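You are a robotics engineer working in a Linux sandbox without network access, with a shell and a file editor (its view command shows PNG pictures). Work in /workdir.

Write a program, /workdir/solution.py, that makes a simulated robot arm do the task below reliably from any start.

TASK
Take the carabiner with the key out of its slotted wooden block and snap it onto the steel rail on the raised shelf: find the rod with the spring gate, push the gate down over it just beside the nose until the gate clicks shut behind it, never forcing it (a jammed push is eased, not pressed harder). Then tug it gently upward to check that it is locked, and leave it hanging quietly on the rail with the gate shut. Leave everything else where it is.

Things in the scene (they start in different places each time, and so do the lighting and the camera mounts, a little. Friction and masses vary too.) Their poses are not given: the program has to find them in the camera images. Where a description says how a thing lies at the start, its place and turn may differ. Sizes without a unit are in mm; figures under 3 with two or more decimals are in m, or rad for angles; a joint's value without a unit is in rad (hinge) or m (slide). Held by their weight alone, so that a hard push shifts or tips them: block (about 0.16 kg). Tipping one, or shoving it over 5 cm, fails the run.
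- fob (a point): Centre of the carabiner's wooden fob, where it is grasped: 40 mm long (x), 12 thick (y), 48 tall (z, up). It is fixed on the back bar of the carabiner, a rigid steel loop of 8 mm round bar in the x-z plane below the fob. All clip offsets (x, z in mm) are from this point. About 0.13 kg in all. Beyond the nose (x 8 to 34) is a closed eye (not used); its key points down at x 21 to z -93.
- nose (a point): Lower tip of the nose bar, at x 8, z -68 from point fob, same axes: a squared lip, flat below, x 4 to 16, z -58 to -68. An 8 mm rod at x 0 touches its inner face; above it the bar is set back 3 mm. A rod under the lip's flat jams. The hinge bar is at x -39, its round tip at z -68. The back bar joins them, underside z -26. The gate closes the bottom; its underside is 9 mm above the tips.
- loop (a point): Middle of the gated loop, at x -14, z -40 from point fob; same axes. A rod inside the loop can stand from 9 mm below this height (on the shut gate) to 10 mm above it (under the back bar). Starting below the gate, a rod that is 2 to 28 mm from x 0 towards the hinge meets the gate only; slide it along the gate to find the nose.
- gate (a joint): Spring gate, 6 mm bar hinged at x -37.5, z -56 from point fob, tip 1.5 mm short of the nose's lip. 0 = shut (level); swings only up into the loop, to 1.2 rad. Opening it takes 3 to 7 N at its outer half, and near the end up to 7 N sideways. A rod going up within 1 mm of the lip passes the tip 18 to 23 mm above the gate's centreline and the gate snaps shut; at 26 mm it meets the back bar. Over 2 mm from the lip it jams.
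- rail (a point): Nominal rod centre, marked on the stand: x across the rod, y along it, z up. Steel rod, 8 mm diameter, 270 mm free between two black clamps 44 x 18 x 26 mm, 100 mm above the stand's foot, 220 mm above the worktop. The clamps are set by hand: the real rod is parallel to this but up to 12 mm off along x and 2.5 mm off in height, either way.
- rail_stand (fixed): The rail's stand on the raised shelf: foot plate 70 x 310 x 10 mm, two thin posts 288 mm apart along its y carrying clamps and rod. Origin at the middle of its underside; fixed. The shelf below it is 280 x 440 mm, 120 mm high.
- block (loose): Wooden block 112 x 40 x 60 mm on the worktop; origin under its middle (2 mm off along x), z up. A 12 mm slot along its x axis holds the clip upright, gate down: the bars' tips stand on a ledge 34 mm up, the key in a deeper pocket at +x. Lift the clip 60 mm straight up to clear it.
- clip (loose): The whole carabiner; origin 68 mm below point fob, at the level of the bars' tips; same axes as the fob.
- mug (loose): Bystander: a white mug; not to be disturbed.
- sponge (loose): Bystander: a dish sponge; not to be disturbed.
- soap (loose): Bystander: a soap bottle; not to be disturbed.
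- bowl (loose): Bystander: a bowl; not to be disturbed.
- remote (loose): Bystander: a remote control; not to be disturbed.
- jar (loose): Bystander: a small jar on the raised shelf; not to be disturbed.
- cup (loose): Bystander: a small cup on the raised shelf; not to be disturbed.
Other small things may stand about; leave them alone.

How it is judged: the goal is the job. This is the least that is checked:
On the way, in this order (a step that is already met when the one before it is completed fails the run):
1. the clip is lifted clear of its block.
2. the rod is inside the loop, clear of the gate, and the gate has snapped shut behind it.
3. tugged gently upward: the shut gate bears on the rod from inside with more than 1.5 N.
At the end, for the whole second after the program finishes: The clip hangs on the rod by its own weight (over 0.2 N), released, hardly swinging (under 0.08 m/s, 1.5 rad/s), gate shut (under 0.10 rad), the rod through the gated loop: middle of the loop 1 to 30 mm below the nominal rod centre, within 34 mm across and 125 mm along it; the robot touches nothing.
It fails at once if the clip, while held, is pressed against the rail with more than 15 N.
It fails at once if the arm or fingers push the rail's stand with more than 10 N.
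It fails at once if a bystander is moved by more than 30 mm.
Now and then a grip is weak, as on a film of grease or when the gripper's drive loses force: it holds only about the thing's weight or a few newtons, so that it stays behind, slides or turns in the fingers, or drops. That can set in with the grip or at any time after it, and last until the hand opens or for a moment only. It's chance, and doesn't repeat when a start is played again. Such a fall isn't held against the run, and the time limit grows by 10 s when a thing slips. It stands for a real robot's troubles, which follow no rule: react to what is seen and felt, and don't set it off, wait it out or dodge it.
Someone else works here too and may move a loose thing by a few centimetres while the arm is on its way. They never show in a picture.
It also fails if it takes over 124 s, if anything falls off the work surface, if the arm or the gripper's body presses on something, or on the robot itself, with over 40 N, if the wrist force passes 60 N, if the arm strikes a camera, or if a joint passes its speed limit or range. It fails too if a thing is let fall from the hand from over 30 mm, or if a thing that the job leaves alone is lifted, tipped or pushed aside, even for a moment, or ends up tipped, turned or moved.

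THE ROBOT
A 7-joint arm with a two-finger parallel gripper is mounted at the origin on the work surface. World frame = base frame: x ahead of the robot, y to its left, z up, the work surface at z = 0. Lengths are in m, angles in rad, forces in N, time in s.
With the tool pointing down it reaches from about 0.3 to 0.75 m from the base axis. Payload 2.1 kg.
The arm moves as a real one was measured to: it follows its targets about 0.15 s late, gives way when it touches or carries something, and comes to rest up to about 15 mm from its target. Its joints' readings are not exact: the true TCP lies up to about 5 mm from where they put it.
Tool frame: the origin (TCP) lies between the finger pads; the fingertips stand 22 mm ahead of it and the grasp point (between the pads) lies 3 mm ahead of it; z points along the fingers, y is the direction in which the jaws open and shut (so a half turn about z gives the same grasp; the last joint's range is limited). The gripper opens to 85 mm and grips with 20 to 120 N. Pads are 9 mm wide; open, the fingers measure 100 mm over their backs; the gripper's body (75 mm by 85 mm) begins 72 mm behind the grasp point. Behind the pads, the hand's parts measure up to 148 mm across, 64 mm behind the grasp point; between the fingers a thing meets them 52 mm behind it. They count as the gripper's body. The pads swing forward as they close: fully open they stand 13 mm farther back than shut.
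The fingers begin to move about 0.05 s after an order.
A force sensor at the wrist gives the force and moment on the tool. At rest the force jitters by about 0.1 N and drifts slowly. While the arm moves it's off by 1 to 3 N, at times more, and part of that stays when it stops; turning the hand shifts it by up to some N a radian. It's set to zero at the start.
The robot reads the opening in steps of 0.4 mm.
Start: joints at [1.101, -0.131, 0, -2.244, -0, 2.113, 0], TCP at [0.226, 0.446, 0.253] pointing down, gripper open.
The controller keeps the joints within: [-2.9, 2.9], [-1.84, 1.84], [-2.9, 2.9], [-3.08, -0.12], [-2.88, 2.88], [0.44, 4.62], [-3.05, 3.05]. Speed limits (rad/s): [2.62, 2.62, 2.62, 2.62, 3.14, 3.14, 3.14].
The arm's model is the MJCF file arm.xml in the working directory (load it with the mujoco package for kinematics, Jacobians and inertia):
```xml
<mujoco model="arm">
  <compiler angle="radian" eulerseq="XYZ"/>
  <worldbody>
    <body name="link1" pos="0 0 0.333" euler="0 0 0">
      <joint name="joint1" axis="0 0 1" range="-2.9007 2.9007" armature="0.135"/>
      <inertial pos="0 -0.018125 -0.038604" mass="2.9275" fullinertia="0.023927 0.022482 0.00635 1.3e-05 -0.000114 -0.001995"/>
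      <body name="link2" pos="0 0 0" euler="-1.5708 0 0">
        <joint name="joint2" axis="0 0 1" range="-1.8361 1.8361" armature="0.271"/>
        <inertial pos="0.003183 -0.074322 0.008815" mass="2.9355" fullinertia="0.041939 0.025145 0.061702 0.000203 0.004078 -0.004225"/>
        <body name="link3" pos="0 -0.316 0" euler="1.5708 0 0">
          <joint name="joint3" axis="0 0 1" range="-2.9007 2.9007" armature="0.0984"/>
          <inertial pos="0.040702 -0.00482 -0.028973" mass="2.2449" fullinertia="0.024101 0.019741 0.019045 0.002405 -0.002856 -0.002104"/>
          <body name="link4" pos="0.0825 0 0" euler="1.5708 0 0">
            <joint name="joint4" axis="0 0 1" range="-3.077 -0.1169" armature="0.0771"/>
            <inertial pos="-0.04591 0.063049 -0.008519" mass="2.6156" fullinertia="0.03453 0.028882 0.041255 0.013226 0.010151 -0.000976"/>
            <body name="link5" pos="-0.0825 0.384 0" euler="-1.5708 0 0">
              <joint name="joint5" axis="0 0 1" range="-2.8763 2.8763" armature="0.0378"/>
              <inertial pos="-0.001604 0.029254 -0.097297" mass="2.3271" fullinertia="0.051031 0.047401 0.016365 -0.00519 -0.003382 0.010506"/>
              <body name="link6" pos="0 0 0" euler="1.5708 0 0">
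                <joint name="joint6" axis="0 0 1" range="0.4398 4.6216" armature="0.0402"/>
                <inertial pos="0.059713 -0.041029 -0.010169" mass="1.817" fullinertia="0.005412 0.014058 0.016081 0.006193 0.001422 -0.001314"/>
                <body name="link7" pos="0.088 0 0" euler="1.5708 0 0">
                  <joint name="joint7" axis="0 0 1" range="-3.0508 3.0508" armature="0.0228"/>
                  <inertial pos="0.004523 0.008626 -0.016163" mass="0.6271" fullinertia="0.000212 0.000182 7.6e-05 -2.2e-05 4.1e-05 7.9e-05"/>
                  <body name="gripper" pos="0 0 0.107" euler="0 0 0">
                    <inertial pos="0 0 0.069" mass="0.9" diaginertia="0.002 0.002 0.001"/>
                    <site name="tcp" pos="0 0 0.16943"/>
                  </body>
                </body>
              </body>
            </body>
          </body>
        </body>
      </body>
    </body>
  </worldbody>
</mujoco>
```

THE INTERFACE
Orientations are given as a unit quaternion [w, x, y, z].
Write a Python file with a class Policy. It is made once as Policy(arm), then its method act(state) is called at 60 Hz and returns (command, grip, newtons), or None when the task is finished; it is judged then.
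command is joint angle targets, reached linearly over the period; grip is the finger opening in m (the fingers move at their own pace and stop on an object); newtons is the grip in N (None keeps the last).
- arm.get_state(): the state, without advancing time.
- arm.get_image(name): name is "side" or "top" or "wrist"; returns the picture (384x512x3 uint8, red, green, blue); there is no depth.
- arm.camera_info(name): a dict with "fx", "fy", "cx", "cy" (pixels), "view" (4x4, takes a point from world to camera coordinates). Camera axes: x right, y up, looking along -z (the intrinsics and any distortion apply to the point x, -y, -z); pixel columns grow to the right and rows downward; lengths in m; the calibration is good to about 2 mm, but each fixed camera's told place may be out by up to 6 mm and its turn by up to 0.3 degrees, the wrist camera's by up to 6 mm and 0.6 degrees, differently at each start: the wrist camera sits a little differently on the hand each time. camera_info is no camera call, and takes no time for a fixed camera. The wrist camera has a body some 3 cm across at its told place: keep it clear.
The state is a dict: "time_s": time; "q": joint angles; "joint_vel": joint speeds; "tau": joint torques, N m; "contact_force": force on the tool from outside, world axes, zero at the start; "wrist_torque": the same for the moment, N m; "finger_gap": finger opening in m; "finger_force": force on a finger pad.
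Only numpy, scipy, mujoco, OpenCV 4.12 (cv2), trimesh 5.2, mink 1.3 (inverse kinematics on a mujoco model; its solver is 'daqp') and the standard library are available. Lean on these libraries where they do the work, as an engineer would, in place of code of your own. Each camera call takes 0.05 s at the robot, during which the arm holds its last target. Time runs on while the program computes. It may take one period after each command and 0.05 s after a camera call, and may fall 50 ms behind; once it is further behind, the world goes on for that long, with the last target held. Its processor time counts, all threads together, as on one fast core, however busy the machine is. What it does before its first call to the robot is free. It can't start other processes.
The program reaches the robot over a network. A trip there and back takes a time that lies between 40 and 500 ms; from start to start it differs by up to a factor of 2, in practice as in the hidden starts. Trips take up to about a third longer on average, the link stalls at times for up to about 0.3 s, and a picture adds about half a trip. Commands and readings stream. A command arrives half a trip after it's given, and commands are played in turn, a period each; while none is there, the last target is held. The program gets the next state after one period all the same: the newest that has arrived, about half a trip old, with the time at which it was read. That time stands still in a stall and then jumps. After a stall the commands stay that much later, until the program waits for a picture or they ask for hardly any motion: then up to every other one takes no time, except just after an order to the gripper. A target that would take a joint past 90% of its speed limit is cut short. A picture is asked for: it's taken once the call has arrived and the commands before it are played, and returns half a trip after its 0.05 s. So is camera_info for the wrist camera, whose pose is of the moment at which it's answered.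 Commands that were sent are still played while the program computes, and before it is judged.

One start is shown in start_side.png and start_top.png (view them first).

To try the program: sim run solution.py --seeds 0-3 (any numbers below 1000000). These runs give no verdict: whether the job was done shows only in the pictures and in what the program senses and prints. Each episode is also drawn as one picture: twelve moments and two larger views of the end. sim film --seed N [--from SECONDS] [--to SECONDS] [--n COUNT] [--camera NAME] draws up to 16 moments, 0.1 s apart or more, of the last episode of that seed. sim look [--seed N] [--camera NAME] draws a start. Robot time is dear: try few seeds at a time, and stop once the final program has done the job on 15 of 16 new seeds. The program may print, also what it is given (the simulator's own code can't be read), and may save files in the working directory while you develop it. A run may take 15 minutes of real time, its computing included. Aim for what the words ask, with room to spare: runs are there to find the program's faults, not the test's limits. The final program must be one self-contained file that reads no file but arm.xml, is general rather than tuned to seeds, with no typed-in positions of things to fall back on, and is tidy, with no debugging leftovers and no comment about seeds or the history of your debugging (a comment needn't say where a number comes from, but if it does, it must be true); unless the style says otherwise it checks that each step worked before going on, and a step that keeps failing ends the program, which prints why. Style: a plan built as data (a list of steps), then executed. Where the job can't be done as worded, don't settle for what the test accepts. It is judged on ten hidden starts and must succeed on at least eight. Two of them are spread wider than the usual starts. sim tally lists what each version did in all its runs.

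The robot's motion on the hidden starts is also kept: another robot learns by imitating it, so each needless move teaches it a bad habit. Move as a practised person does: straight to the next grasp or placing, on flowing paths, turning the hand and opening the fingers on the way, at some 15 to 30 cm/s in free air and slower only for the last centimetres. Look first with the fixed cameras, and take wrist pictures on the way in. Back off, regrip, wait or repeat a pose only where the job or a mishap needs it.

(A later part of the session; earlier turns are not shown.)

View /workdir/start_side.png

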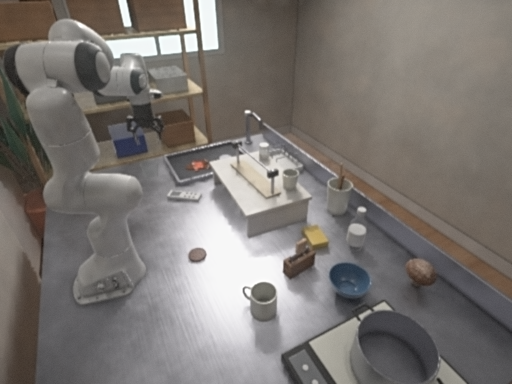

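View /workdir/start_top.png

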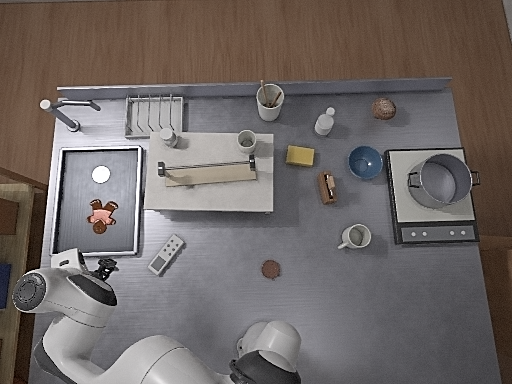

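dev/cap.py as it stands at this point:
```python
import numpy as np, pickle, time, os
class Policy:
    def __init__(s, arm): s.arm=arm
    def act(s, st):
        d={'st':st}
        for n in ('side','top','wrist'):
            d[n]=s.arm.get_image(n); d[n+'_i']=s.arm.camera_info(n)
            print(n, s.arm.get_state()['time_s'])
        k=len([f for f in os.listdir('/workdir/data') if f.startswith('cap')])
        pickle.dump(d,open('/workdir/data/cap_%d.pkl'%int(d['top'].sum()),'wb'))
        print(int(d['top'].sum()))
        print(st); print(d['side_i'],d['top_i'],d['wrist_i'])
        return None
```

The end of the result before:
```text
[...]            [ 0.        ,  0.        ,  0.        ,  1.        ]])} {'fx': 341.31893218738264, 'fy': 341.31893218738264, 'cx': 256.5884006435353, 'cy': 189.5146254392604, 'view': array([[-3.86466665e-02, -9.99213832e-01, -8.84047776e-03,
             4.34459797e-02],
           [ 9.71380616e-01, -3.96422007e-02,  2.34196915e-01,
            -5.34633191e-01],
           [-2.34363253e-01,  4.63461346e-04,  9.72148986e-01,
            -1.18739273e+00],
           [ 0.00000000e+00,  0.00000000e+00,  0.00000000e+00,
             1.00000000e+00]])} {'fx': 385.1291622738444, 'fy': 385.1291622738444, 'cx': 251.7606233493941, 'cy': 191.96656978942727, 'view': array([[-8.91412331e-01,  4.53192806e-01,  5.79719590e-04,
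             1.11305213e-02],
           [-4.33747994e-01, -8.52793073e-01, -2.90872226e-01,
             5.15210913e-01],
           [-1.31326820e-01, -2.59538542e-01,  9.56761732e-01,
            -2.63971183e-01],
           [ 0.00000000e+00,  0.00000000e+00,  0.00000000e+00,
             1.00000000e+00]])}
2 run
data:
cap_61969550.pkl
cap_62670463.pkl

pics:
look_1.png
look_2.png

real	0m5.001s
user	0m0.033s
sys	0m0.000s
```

```bash
cd /workdir; rm data/*; sed -i 's/print(st);.*//; s/^            print(n, s.arm.get_state.*//' dev/cap.py; sim run dev/cap.py --seeds 0-15 > log.txt; python - <<'E'
import re,os
t=open('log.txt').read()
for s,k in re.findall(r'seed (\d+):.*?printed:\s+(\d+)',t,re.S):
    os.rename(f'data/cap_{k}.pkl',f'data/s{s}.pkl')
E
ls data; cat > dev/mont.py <<'E'
import pickle,cv2,numpy as np
D=[pickle.load(open(f'data/s{i}.pkl','rb')) for i in range(16)]
for n,(x0,x1,y0,y1) in dict(top=(120,420,90,290),side=(170,400,130,320)).items():
    T=[cv2.resize(d[n][y0:y1,x0:x1],None,fx=1.6,fy=1.6,interpolation=cv2.INTER_CUBIC) for d in D]
    cv2.imwrite(f'pics/m_{n}.png',np.vstack([np.hstack(T[i*4:i*4+4]) for i in range(4)])[...,::-1])
cv2.imwrite('pics/w.png',np.hstack([D[0]['wrist'],D[1]['wrist']])[...,::-1])
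E
python dev/mont.py
```

View /workdir/pics/m_top.png

View /workdir/pics/m_side.png

View /workdir/pics/w.png

```text
s0.pkl
s1.pkl
s10.pkl
s11.pkl
s12.pkl
s13.pkl
s14.pkl
s15.pkl
s2.pkl
s3.pkl
s4.pkl
s5.pkl
s6.pkl
s7.pkl
s8.pkl
s9.pkl
```

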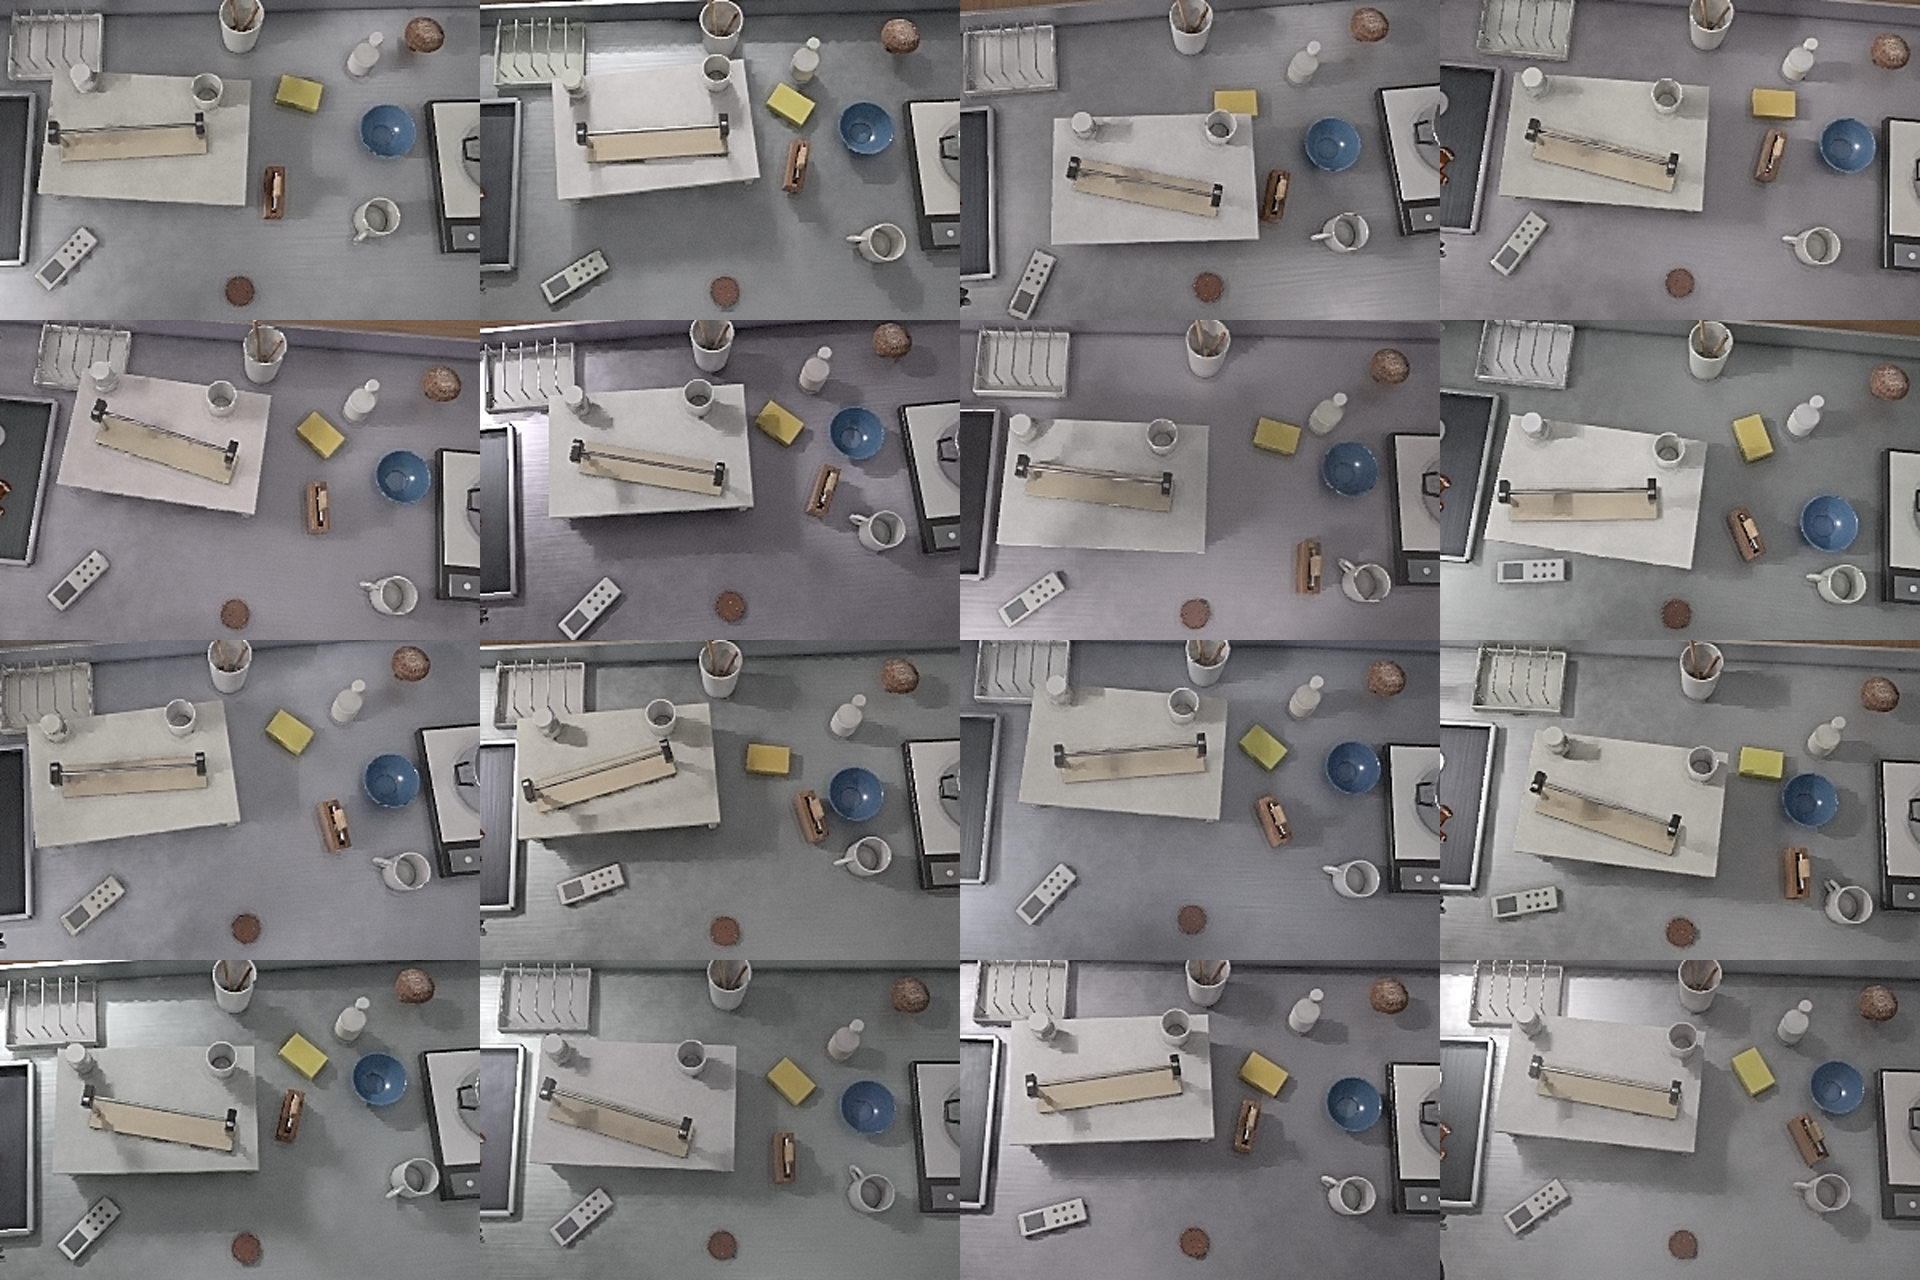

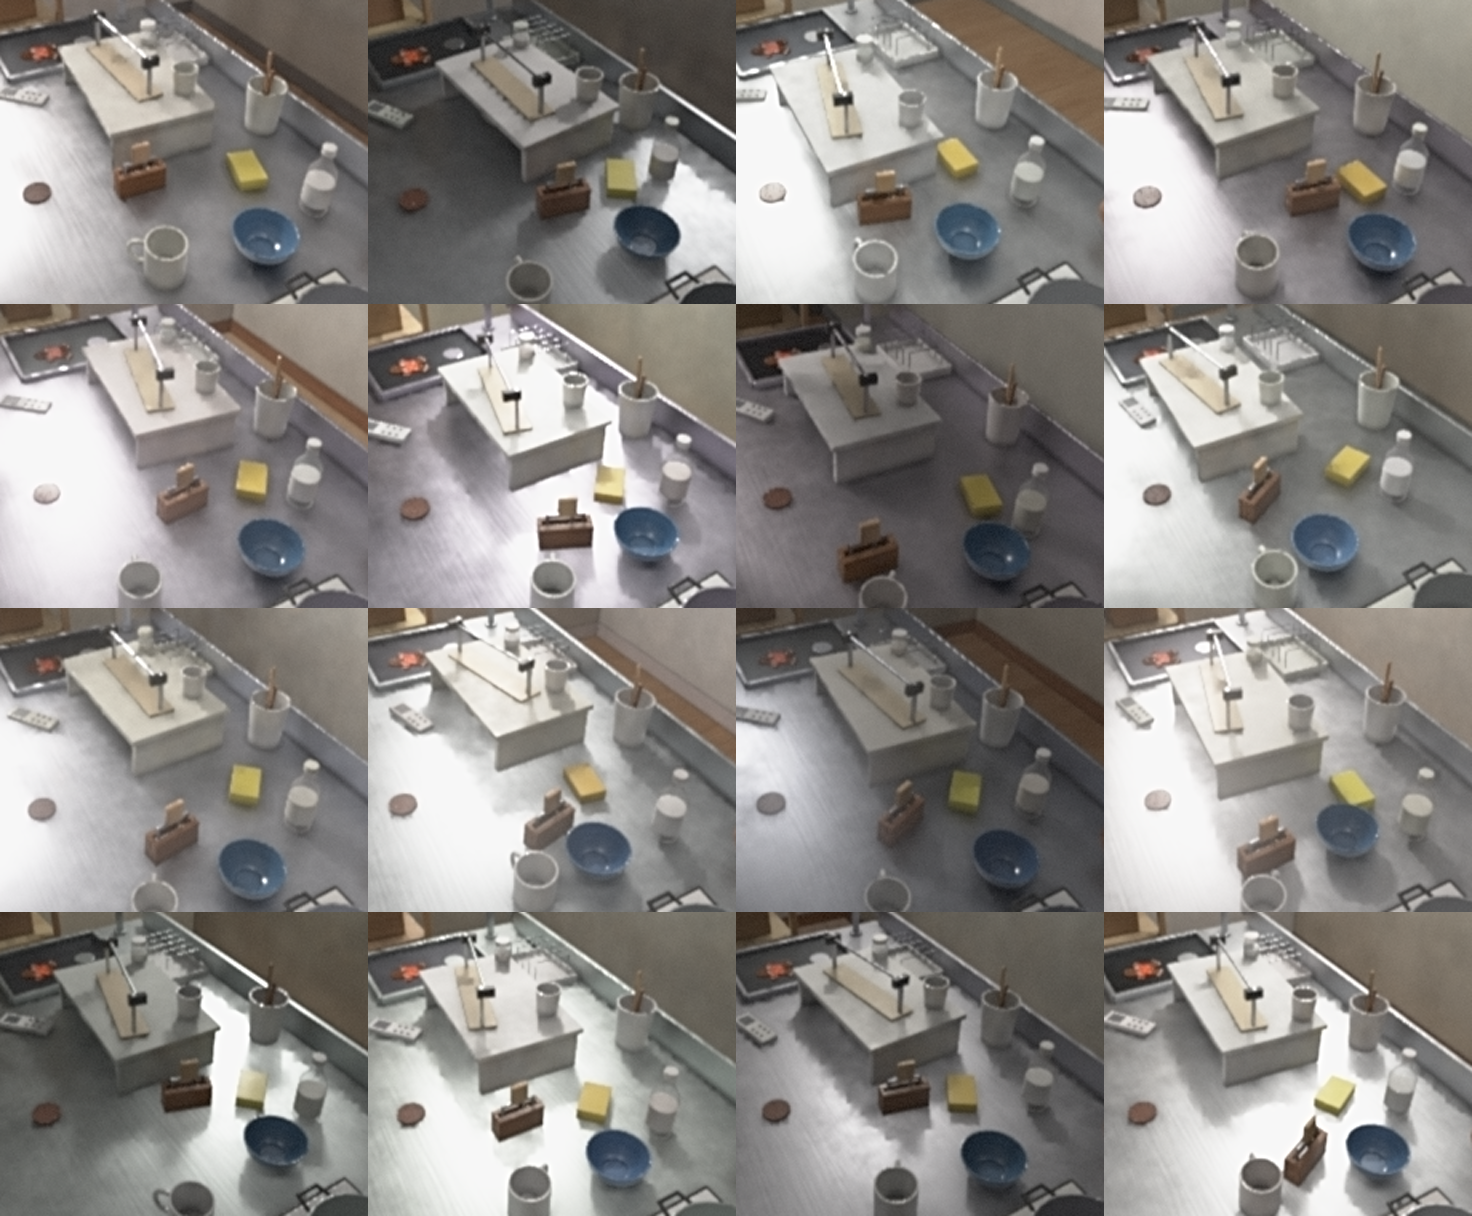

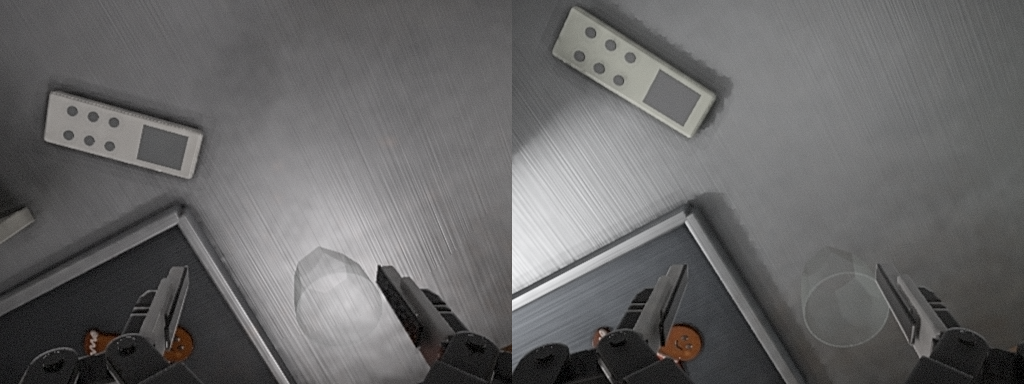

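```bash
cd /workdir; cat > dev/a.py <<'E'
import pickle,cv2,numpy as np,mujoco
np.set_printoptions(precision=4,suppress=True)
D=[pickle.load(open(f'data/s{i}.pkl','rb')) for i in range(16)]
m=mujoco.MjModel.from_xml_path('arm.xml');d=mujoco.MjData(m)
for x in D[:3]:
    d.qpos[:]=x['st']['q'];mujoco.mj_kinematics(m,d)
    T=np.eye(4);T[:3,:3]=d.site_xmat[0].reshape(3,3);T[:3,3]=d.site_xpos[0]
    print(T);print(np.linalg.inv(T)@np.linalg.inv(x['wrist_i']['view']))
    for n in('top','side'):print(n,np.linalg.inv(x[n+'_i']['view'])[:3,3],x[n+'_i'].keys())
P=[(0,291,210,257,238),(1,318,195,292,252),(7,311,223,267,248),(15,350,203,296,280)]
R=[]
for s,u,v,a,b in P:
    R.append(np.vstack([cv2.resize(D[s]['top'][v-30:v+30,u-30:u+30],None,fx=8,fy=8,interpolation=cv2.INTER_CUBIC),cv2.resize(D[s]['side'][b-30:b+30,a-30:a+30],None,fx=8,fy=8,interpolation=cv2.INTER_CUBIC)]))
cv2.imwrite('pics/z.png',np.hstack(R)[...,::-1])
E
python dev/a.py
```

View /workdir/pics/z.png

```text
[[ 0.4527  0.8917 -0.0008  0.2263]
 [ 0.8917 -0.4527 -0.0016  0.4458]
 [-0.0017 -0.     -1.      0.2524]
 [ 0.      0.      0.      1.    ]]
[[ 0.0005 -0.9563 -0.2925 -0.084 ]
 [-1.     -0.0007  0.0004  0.0116]
 [-0.0006  0.2925 -0.9563 -0.1499]
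 [ 0.      0.      0.      1.    ]]
top [0.2611 0.0125 1.2582] dict_keys(['fx', 'fy', 'cx', 'cy', 'view'])
side [ 0.0696 -0.8569  0.805 ] dict_keys(['fx', 'fy', 'cx', 'cy', 'view'])
[[ 0.4527  0.8917 -0.0008  0.2263]
 [ 0.8917 -0.4527 -0.0016  0.4458]
 [-0.0017 -0.     -1.      0.2524]
 [ 0.      0.      0.      1.    ]]
[[ 0.0005 -0.9563 -0.2925 -0.084 ]
 [-1.     -0.0007  0.0004  0.0116]
 [-0.0006  0.2925 -0.9563 -0.1499]
 [ 0.      0.      0.      1.    ]]
top [0.2427 0.0228 1.2799] dict_keys(['fx', 'fy', 'cx', 'cy', 'view'])
side [ 0.0688 -0.8423  0.8205] dict_keys(['fx', 'fy', 'cx', 'cy', 'view'])
[[ 0.4527  0.8917 -0.0008  0.2263]
 [ 0.8917 -0.4527 -0.0016  0.4458]
 [-0.0017 -0.     -1.      0.2524]
 [ 0.      0.      0.      1.    ]]
[[ 0.0006 -0.9563 -0.2925 -0.0841]
 [-1.     -0.0007  0.0004  0.0116]
 [-0.0006  0.2925 -0.9563 -0.1499]
 [ 0.      0.      0.      1.    ]]
top [0.254  0.0392 1.2868] dict_keys(['fx', 'fy', 'cx', 'cy', 'view'])
side [ 0.0658 -0.8392  0.8427] dict_keys(['fx', 'fy', 'cx', 'cy', 'view'])
```

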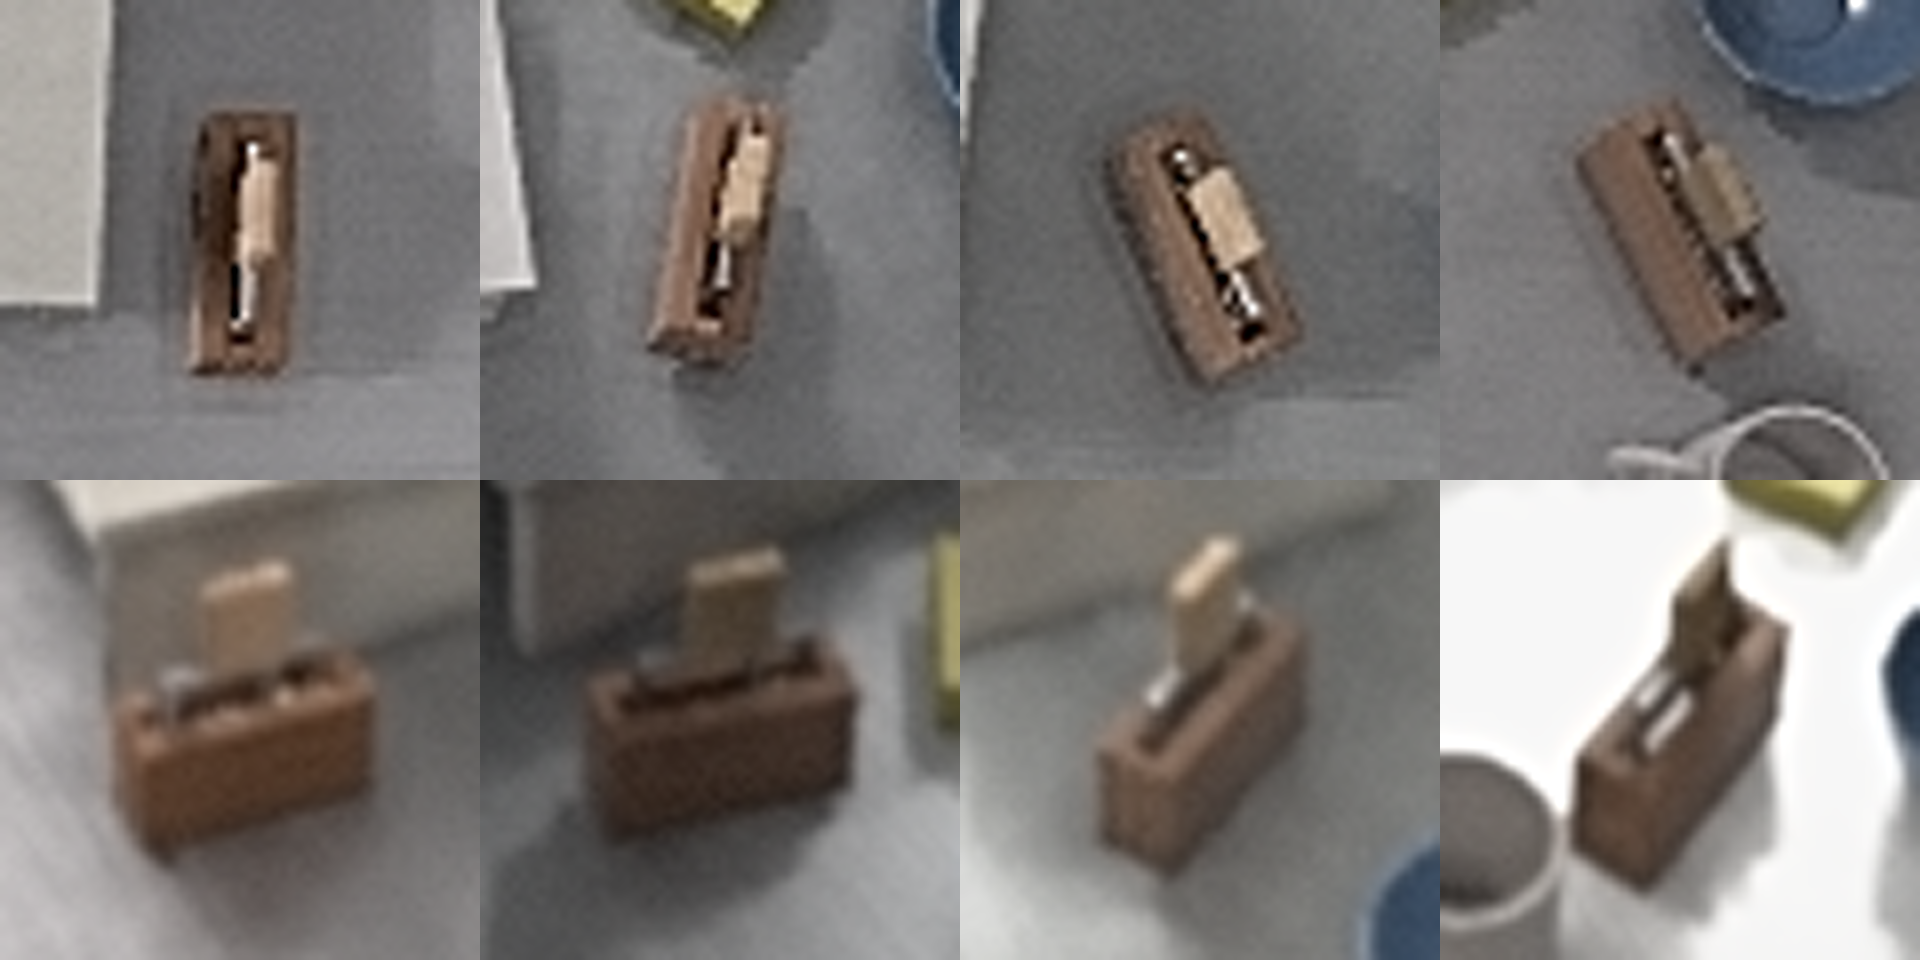

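```bash
cd /workdir; cat > dev/a.py <<'E'
import pickle,cv2,numpy as np
D=[pickle.load(open(f'data/s{i}.pkl','rb')) for i in range(16)]
def maps(im):
    f=cv2.GaussianBlur(im.astype(np.float32),(0,0),.8)+6
    L=np.log(f); a=L[...,0]-L[...,1]; b=L[...,1]-L[...,2]
    return a-np.median(a),b-np.median(b)
T=[]
for d in D[:8]:
  for n,(x0,x1,y0,y1) in dict(top=(120,420,90,290),side=(140,440,130,330)).items():
    a,b=maps(d[n])
    v=np.dstack([a*500,b*500,np.zeros_like(a)])+60
    T.append(cv2.resize(np.clip(v,0,255).astype(np.uint8)[y0:y1,x0:x1],None,fx=1.6,fy=1.6))
cv2.imwrite('pics/z.png',np.vstack([np.hstack(T[i*4:i*4+4]) for i in range(4)])[...,::-1])
T=[cv2.resize(D[i]['top'][130:240,130:300],None,fx=5,fy=5,interpolation=cv2.INTER_CUBIC) for i in (0,1,7,12,13,10)]
cv2.imwrite('pics/z2.png',np.vstack([np.hstack(T[i*2:i*2+2]) for i in range(3)])[...,::-1])
E
python dev/a.py
```

View /workdir/pics/z.png

View /workdir/pics/z2.png

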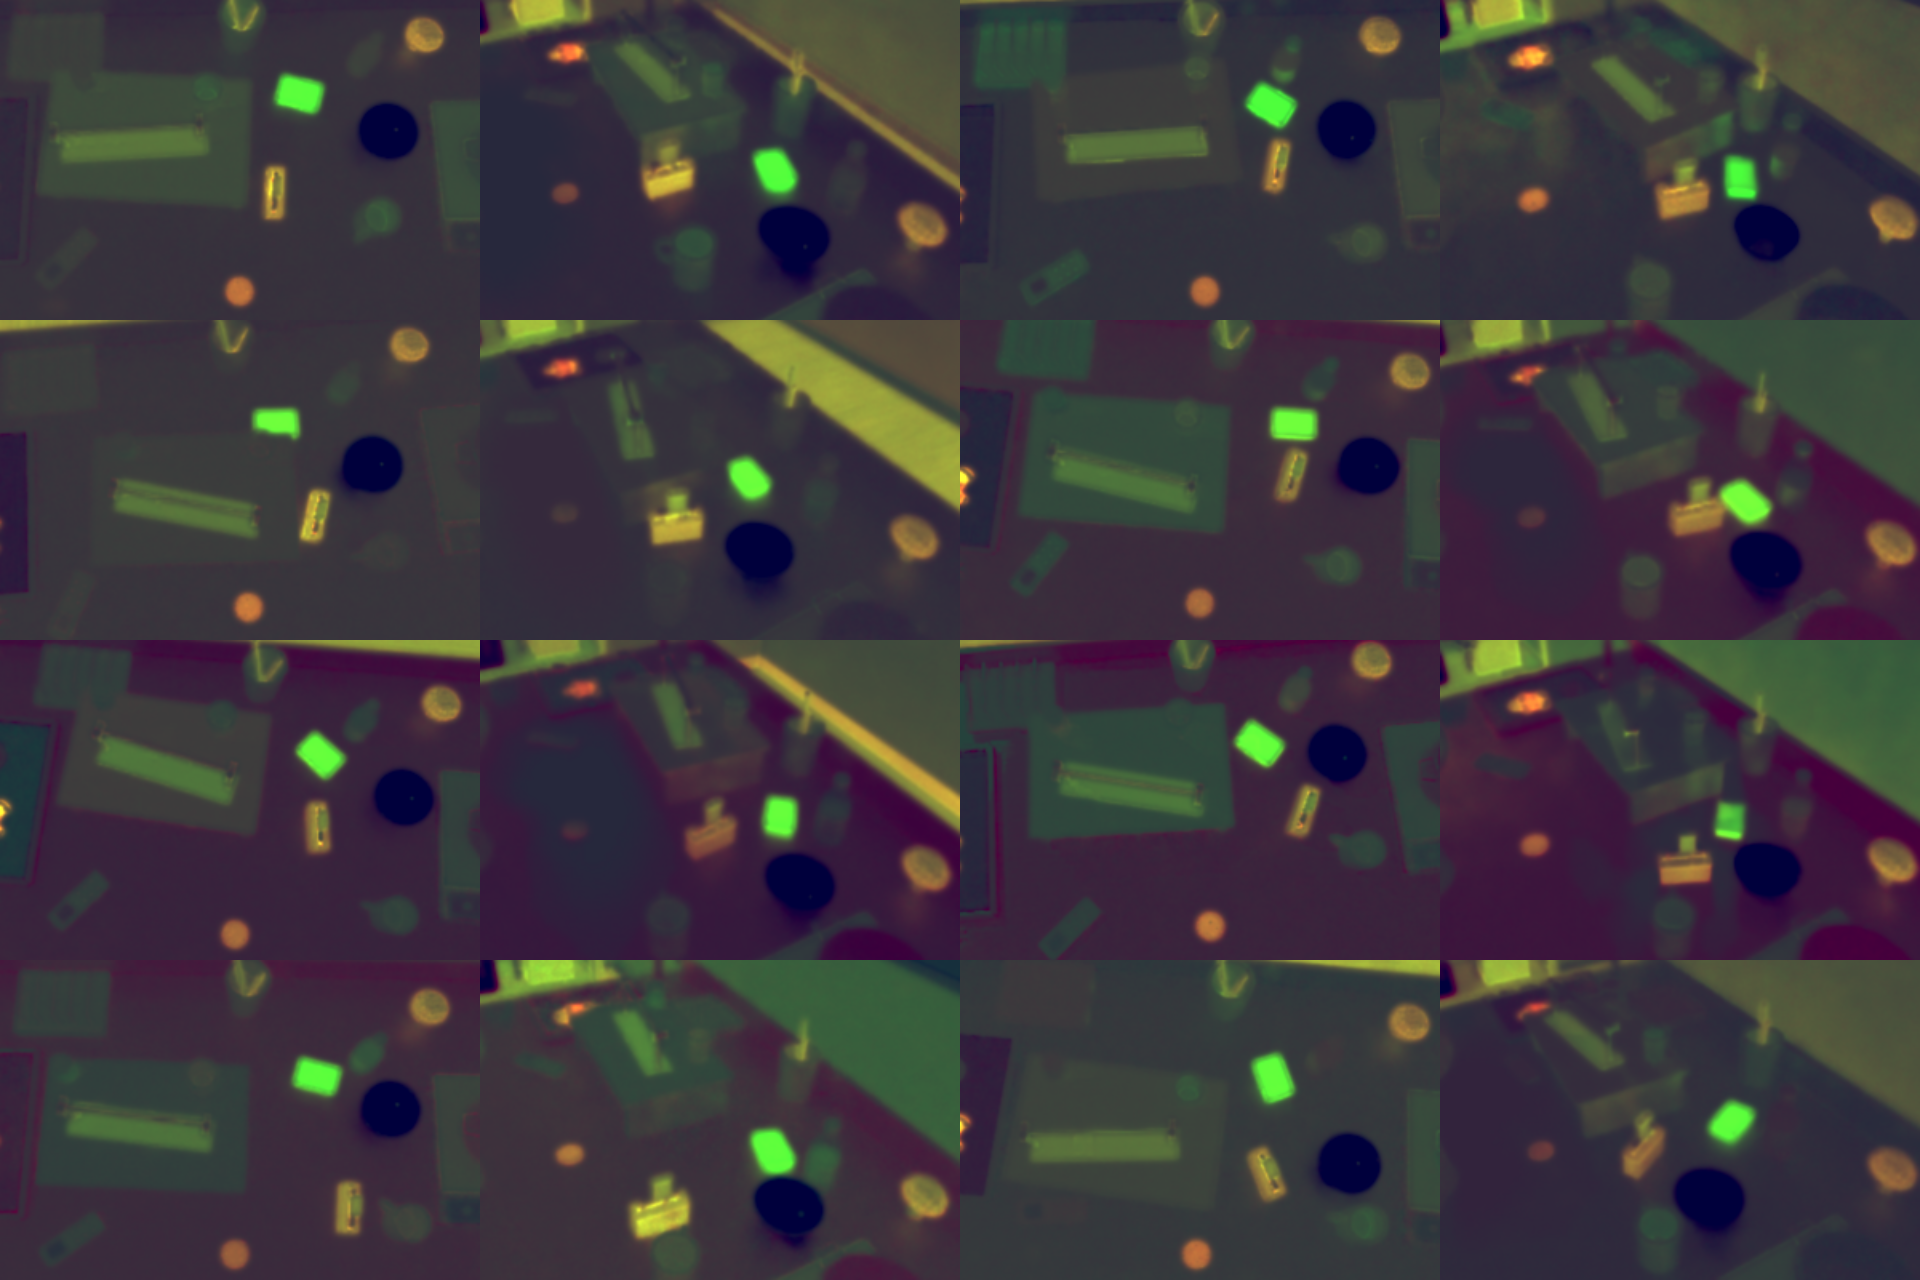

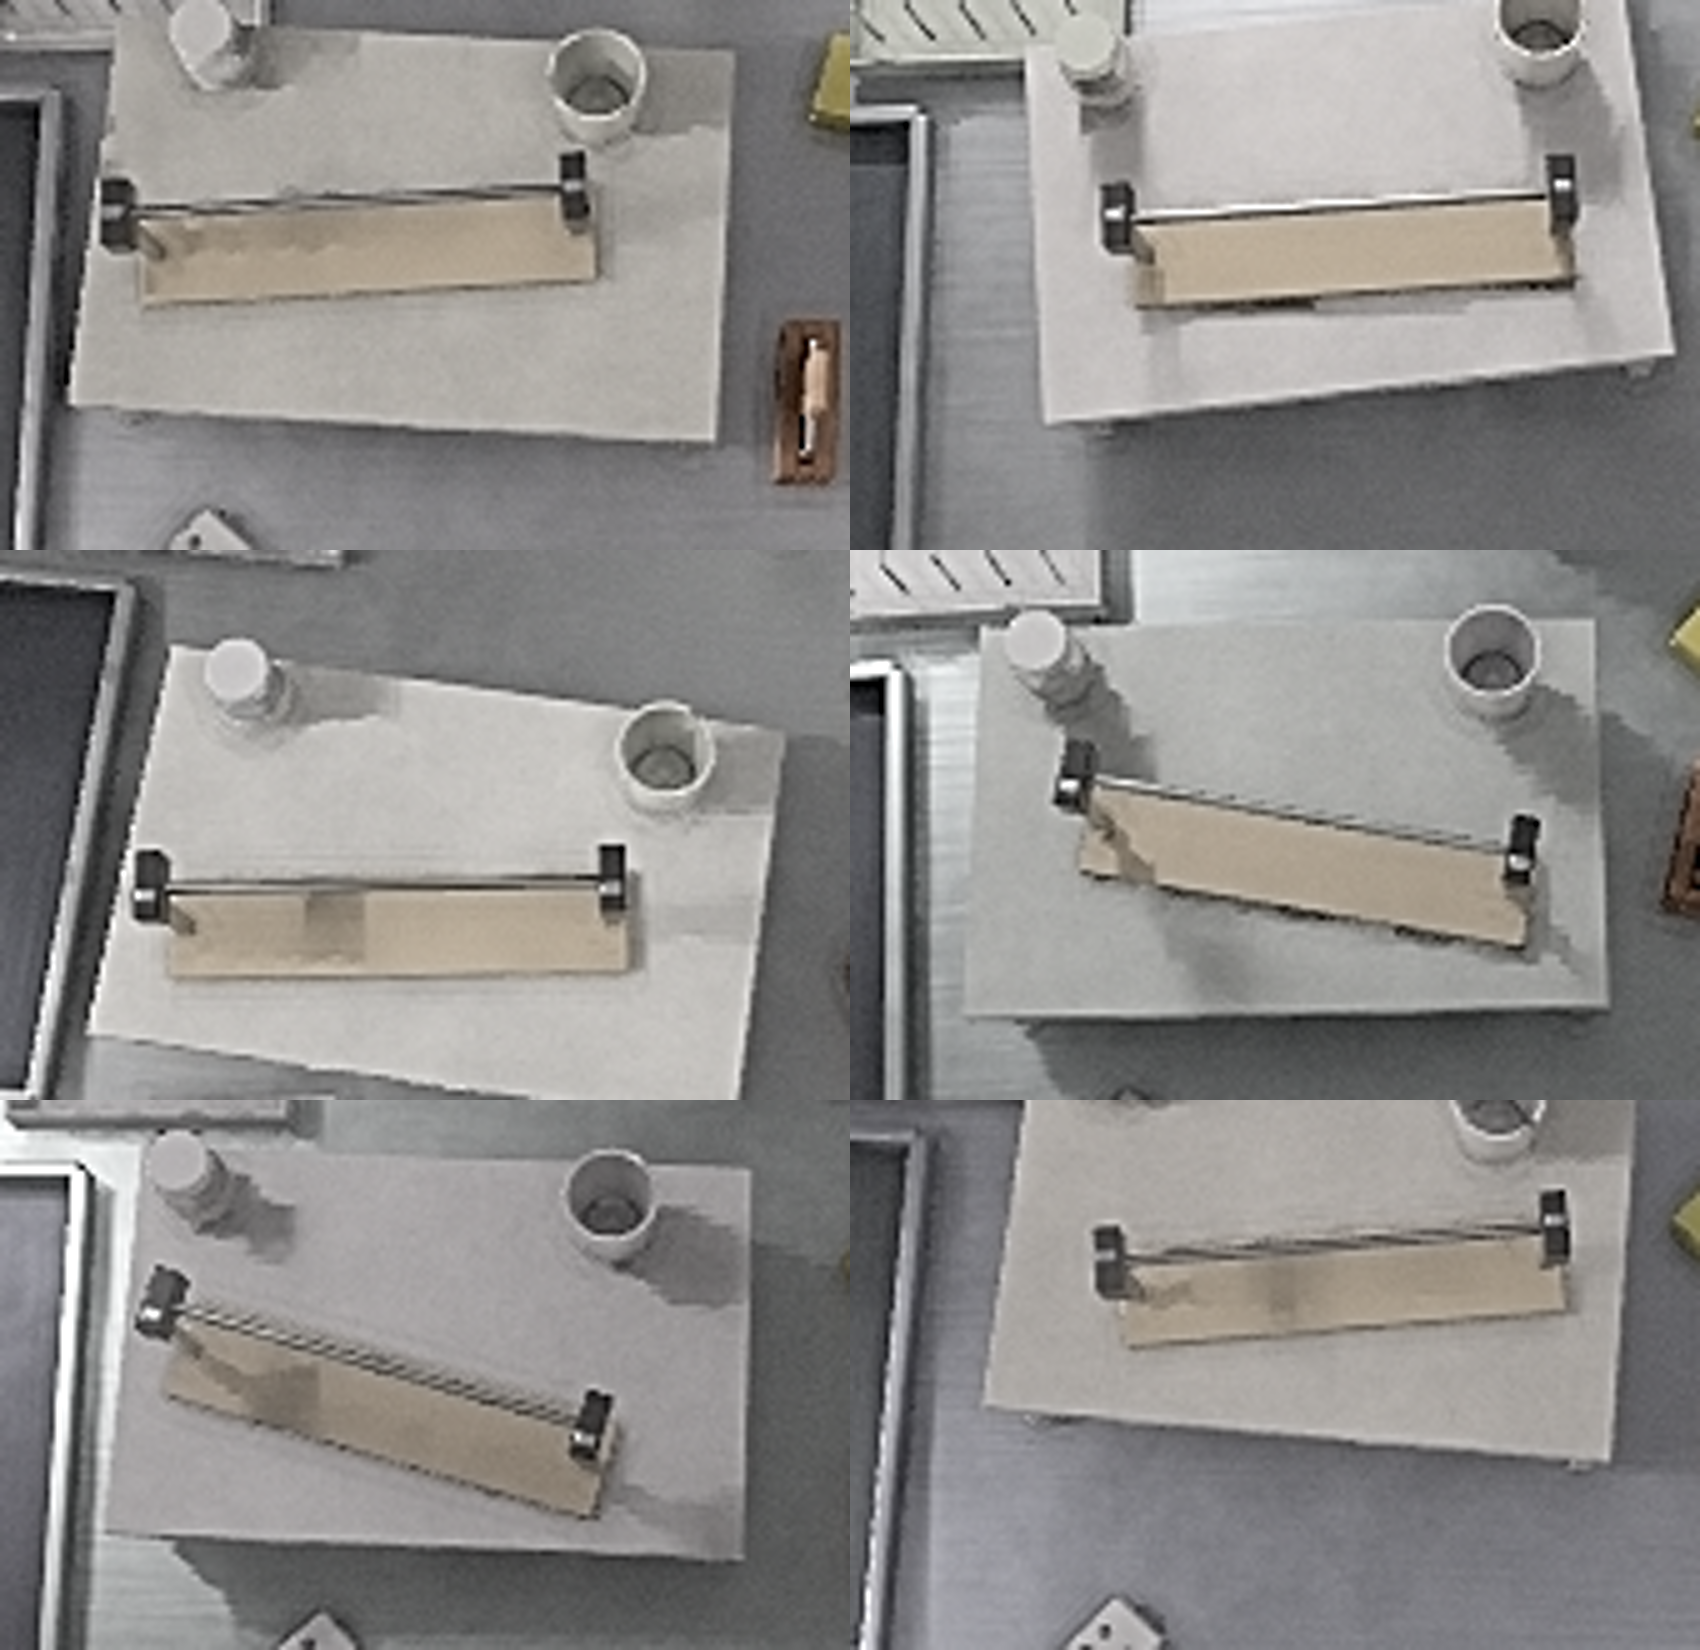

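```bash
cd /workdir; cat > dev/base.py <<'E'
import cv2, mink, mujoco, numpy as np
from scipy.interpolate import BSpline
from scipy.spatial.transform import Rotation
cv2.setNumThreads(1)
DT=1/60
def rot_z(a): return Rotation.from_euler('z',a).as_matrix()
def down(yaw): return rot_z(yaw)@np.diag([1.,-1,-1])
class View:
    def __init__(s,img,info,view=None):
        s.rgb=img; s.V=np.array(info['view']) if view is None else view
        s.K=np.array([[info['fx'],0,info['cx']],[0,info['fy'],info['cy']],[0,0,1]])
        s.P=s.K@np.diag([1,-1,-1])@s.V[:3]
        s.eye=np.linalg.inv(s.V)[:3,3]
        L=np.log(cv2.GaussianBlur(img.astype(np.float32),(0,0),.8)+6)
        s.lum=L.mean(2); s.red=L[...,0]-L[...,1]; s.yel=L[...,1]-L[...,2]
    def project(s,p):
        h=p@s.P[:,:3].T+s.P[:,3]; return h[...,:2]/h[...,2:]
    def plan(s,m,z,cell=.004,x=(.15,.95),y=(-.7,.7)):
        A=np.array([[cell,0,x[0]],[0,cell,y[0]],[0,0,z],[0,0,1]])
        return cv2.warpPerspective(m,s.P@A,(int((x[1]-x[0])/cell),int((y[1]-y[0])/cell)),flags=cv2.INTER_LINEAR|cv2.WARP_INVERSE_MAP,borderMode=cv2.BORDER_REPLICATE),A
def rect_tmpl(size,yaw,cell,border,centres=((0,0),)):
    c=np.array(centres); ext=np.abs(rot_z(yaw)[:2,:2])@(np.abs(c).max(0)+np.array(size)/2+border)
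    n=np.ceil(ext/cell).astype(int)
    g=np.stack(np.meshgrid(np.arange(-n[0],n[0]+1),np.arange(-n[1],n[1]+1)),-1)*cell@rot_z(yaw)[:2,:2]
    d=np.min([(np.abs(g-k)-np.array(size)/2).max(-1) for k in c],0)
    inner=np.clip(.5-d/cell,0,1); ring=np.clip(.5-(d-border)/cell,0,1)-inner
    return (inner/inner.sum()-ring/ring.sum()).astype(np.float32)
def search(layers,A,yaws,cell):
    best=(-9,)
    for yaw in yaws:
        r=sum(cv2.filter2D(m,-1,rect_tmpl(size,yaw,cell,b,c)) for m,size,b,c in layers)
        _,v,_,(i,j)=cv2.minMaxLoc(r)
        if v>best[0]: best=(v,(A@[i,j,1])[:2],yaw)
    return best
def find_block(v):
    red,A=v.plan(v.red,.045); yel,_=v.plan(v.yel,.045)
    red-=np.median(red); yel-=np.median(yel)
    m=np.clip(np.minimum(red,2*yel)/.15,0,1)*np.clip((red*3+.1-yel)/.1,0,1)
    return search([(m,(.114,.046),.016,((0,0),))],A,np.radians(np.arange(-90,90,5)),.004)
def find_rail(v):
    w,A=v.plan(v.red+v.yel,.13); w=np.clip((w-np.median(w))/.35,0,1)
    s,p,yaw=search([(w,(.07,.31),.02,((0,0),))],A,np.radians(np.arange(-90,90,5)),.004)
    lum,A=v.plan(v.lum,.225,.002,(p[0]-.2,p[0]+.2),(p[1]-.2,p[1]+.2))
    dark=np.clip((np.median(lum)-lum-.3)/.5,0,1)
    s2,p2,yaw2=search([(dark,(.044,.02),.008,((0,-.144),(0,.144)))],A,yaw+np.radians(np.arange(-6,6.1,.5)),.002)
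    return s,p,yaw,s2,p2,yaw2
class Kin:
    def __init__(s,q):
        s.m=mujoco.MjModel.from_xml_path('arm.xml'); s.d=mujoco.MjData(s.m)
        s.c=mink.Configuration(s.m,np.array(q))
        s.t=mink.FrameTask('tcp','site',1.,.5,lm_damping=1e-3)
        s.p=mink.PostureTask(s.m,[0,0,.02,0,0,0,0]); s.p.set_target(np.zeros(7))
        s.l=[mink.ConfigurationLimit(s.m)]
    def fk(s,q):
        s.d.qpos[:]=q; mujoco.mj_kinematics(s.m,s.d)
        T=np.eye(4);T[:3,:3]=s.d.site_xmat[0].reshape(3,3);T[:3,3]=s.d.site_xpos[0]; return T
    def ik(s,p,R):
        s.t.set_target(mink.SE3.from_rotation_and_translation(mink.SO3.from_matrix(R),p))
        for _ in range(2): s.c.integrate_inplace(mink.solve_ik(s.c,[s.t,s.p],DT,'daqp',1e-6,limits=s.l),DT)
        return s.c.q.copy()
E
cat > dev/a.py <<'E'
import pickle,time
from base import *
np.set_printoptions(precision=3,suppress=True)
for i in range(16):
    d=pickle.load(open(f'data/s{i}.pkl','rb'));t=time.process_time();v=View(d['top'],d['top_i'])
    b=find_block(v);r=find_rail(v)
    print(i,np.hstack(b),np.hstack(r),'%.2f'%(time.process_time()-t))
E
python dev/a.py
```

```text
0 [ 0.687  0.466 -0.112 -0.087] [ 0.498  0.942 -0.684  0.     0.     0.742 -0.884 -0.105] 0.36
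1 [ 0.664  0.522 -0.204 -0.262] [ 0.607  0.942  0.208  0.     0.077  0.824  0.166 -0.096] 0.35
2 [ 0.61   0.442 -0.204 -0.349] [ 0.402  0.942 -0.676  0.     0.     0.742 -0.876 -0.105] 0.36
3 [ 0.551  0.446  0.552 -0.436] [0.525 0.942 0.676 0.    0.076 0.766 0.804 0.079] 0.36
4 [ 0.597  0.502 -0.196  0.087] [ 0.691  0.942 -0.684  0.     0.     1.128 -0.8   -0.052] 0.35
5 [ 0.6    0.482 -0.272 -0.436] [ 0.679  0.942 -0.676  0.     0.035  0.818 -0.54   0.096] 0.35
6 [ 0.612  0.354 -0.28  -0.087] [ 0.29   0.506  0.176 -0.087  0.576  0.516  0.176 -0.105] 0.36
7 [ 0.61   0.442 -0.172  0.524] [ 0.564  0.942  0.688  0.     0.001  1.07   0.65  -0.052] 0.35
8 [ 0.588  0.458 -0.26   0.175] [ 0.345  0.562 -0.2   -1.222  0.189  0.67  -0.252 -1.117] 0.38
9 [ 0.618  0.454  0.56  -0.349] [ 0.433  0.942 -0.512  0.     0.     0.742 -0.316 -0.052] 0.36
10 [ 0.558  0.478 -0.212  0.436] [ 0.657  0.942 -0.7    0.     0.     0.742 -0.9   -0.105] 0.35
11 [ 0.61   0.438  0.556 -0.436] [ 0.703  0.942  0.652  0.     0.014  0.938  0.684 -0.052] 0.37
12 [ 0.674  0.538 -0.152 -0.349] [ 0.66   0.942 -0.696  0.     0.144  1.094 -0.812 -0.009] 0.35
13 [ 0.66   0.454 -0.172  0.   ] [ 0.393  0.522 -0.164  1.484  0.189  0.718 -0.306  1.562] 0.36
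14 [ 0.632  0.51  -0.144 -0.175] [0.592 0.942 0.256 0.    0.254 0.958 0.236 0.009] 0.37
15 [ 0.58   0.494 -0.304  0.436] [ 0.575  0.942 -0.508  0.     0.304  1.094 -0.582  0.009] 0.37
```

```bash
cd /workdir; python - <<'E'
s=open('dev/base.py').read()
a=s.index('def search');b=s.index('class Kin')
s=s[:a]+'''def sweep(m,size,border,yaws,cell,centres=((0,0),)):
    return np.array([cv2.filter2D(m,-1,rect_tmpl(size,yaw,cell,border,centres)) for yaw in yaws])
def reach(A,shape):
    j,i=np.indices(shape); r=np.hypot(A[0,0]*i+A[0,2],A[1,1]*j+A[1,2]); return (r>.28)&(r<.78)
def peak(S,A,yaws):
    k,j,i=np.unravel_index(S.argmax(),S.shape); return S.max(),(A@[i,j,1])[:2],yaws[k]
def brown(v):
    red=v.red-v.red0; yel=v.yel-v.yel0
    return np.clip(np.minimum(red,2*yel)/.15,0,1)*np.clip((red*3+.1-yel)/.1,0,1)
def find_block(v,side):
    for w in (v,side):
        w.red0=np.median(w.plan(w.red,0,.02,(.2,.8),(-.4,.4))[0]); w.yel0=np.median(w.plan(w.yel,0,.02,(.2,.8),(-.4,.4))[0])
    c=.005;yaws=np.radians(np.arange(-90,90,7.5))
    m,A=v.plan(brown(v),.045,c,(.1,.85))
    S=sweep(m,(.114,.046),.016,yaws,c)*reach(A,m.shape)
    b=brown(side)
    S*=cv2.blur(np.minimum(side.plan(b,.015,c,(.1,.85))[0],side.plan(b,.05,c,(.1,.85))[0]),(5,5))*.5+.5
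    r=peak(S,A,yaws)
    i,j=((r[1]-A[:2,2])/c).round().astype(int); S[:,j-12:j+12,i-12:i+12]=0
    return r+(S.max(),)
def find_rail(v):
    c=.006;yaws=np.radians(np.arange(-90,90,4))
    w,A=v.plan(v.red+v.yel,.13,c,(.1,.85)); w=np.clip((w-np.median(w))/.35,0,1)
    lum,_=v.plan(v.lum,.225,c,(.1,.85))
    dark=np.clip(cv2.morphologyEx(lum,cv2.MORPH_BLACKHAT,np.ones((7,7)))/.8,0,1)
    S=np.clip(sweep(w,(.07,.31),.02,yaws,c),0,1)*sweep(dark,(.05,.024),.012,yaws,c,((0,-.144),(0,.144)))*reach(A,w.shape)
    s,p,yaw=peak(S,A,yaws)
    i,j=((p-A[:2,2])/c).round().astype(int); S[:,j-12:j+12,i-12:i+12]=0
    lum,A=v.plan(v.lum,.225,.002,(p[0]-.2,p[0]+.2),(p[1]-.2,p[1]+.2))
    dark=np.clip((np.median(lum)-lum-.3)/.5,0,1);yaws=yaw+np.radians(np.arange(-4,4.1,.5))
    s2,p2,yaw2=peak(sweep(dark,(.044,.02),.008,yaws,.002,((0,-.144),(0,.144))),A,yaws)
    return s,S.max(),p,yaw,s2,p2,yaw2
'''+s[b:]
open('dev/base.py','w').write(s)
E
sed -i "s/find_block(v)/find_block(v,View(d['side'],d['side_i']))/" dev/a.py; python dev/a.py
```

```text
0 [ 0.686  0.47  -0.115 -0.131  0.482] [0.135 0.055 0.568 0.188 0.035 0.608 0.572 0.188 0.035] 0.36
1 [ 0.665  0.52  -0.205 -0.262  0.452] [0.148 0.065 0.562 0.11  0.035 0.588 0.566 0.112 0.026] 0.40
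2 [ 0.612  0.445 -0.205 -0.393  0.496] [ 0.152  0.06   0.472  0.086 -0.314  0.601  0.468  0.084 -0.288] 0.42
3 [ 0.54   0.56  -0.225 -0.262  0.366] [ 0.117  0.065  0.496  0.146 -0.175  0.589  0.502  0.148 -0.157] 0.38
4 [ 0.572  0.5   -0.2    0.131  0.426] [ 0.15   0.055  0.592  0.152 -0.244  0.602  0.596  0.148 -0.236] 0.35
5 [ 0.525  0.485 -0.275 -0.393  0.505] [ 0.139  0.057  0.544  0.11  -0.244  0.622  0.54   0.11  -0.271] 0.38
6 [ 0.612  0.355 -0.28   0.     0.426] [ 0.151  0.057  0.514  0.176 -0.105  0.569  0.516  0.176 -0.105] 0.35
7 [ 0.603  0.44  -0.17   0.524  0.323] [0.14  0.075 0.46  0.182 0.105 0.611 0.462 0.186 0.113] 0.35
8 [ 0.572  0.46  -0.26   0.131  0.459] [ 0.125  0.054  0.586  0.176 -0.035  0.635  0.582  0.176 -0.017] 0.34
9 [ 0.496  0.455  0.555 -0.393  0.465] [0.119 0.057 0.586 0.218 0.244 0.542 0.576 0.216 0.227] 0.34
10 [ 0.528  0.48  -0.21   0.393  0.522] [0.133 0.057 0.586 0.11  0.105 0.468 0.584 0.108 0.113] 0.34
11 [ 0.435  0.385 -0.295  0.     0.434] [ 0.118  0.054  0.478  0.134 -0.244  0.668  0.482  0.136 -0.262] 0.35
12 [ 0.659  0.535 -0.15  -0.262  0.558] [ 0.13   0.059  0.52   0.134 -0.244  0.591  0.53   0.13  -0.253] 0.35
13 [ 0.613  0.45  -0.17   0.     0.422] [ 0.108  0.051  0.52   0.194 -0.314  0.454  0.526  0.19  -0.288] 0.35
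14 [ 0.565  0.51  -0.145 -0.262  0.486] [0.189 0.066 0.568 0.164 0.175 0.594 0.57  0.166 0.175] 0.38
15 [ 0.544  0.44   0.56  -0.393  0.465] [ 0.119  0.049  0.568  0.146 -0.175  0.384  0.568  0.146 -0.148] 0.34
```

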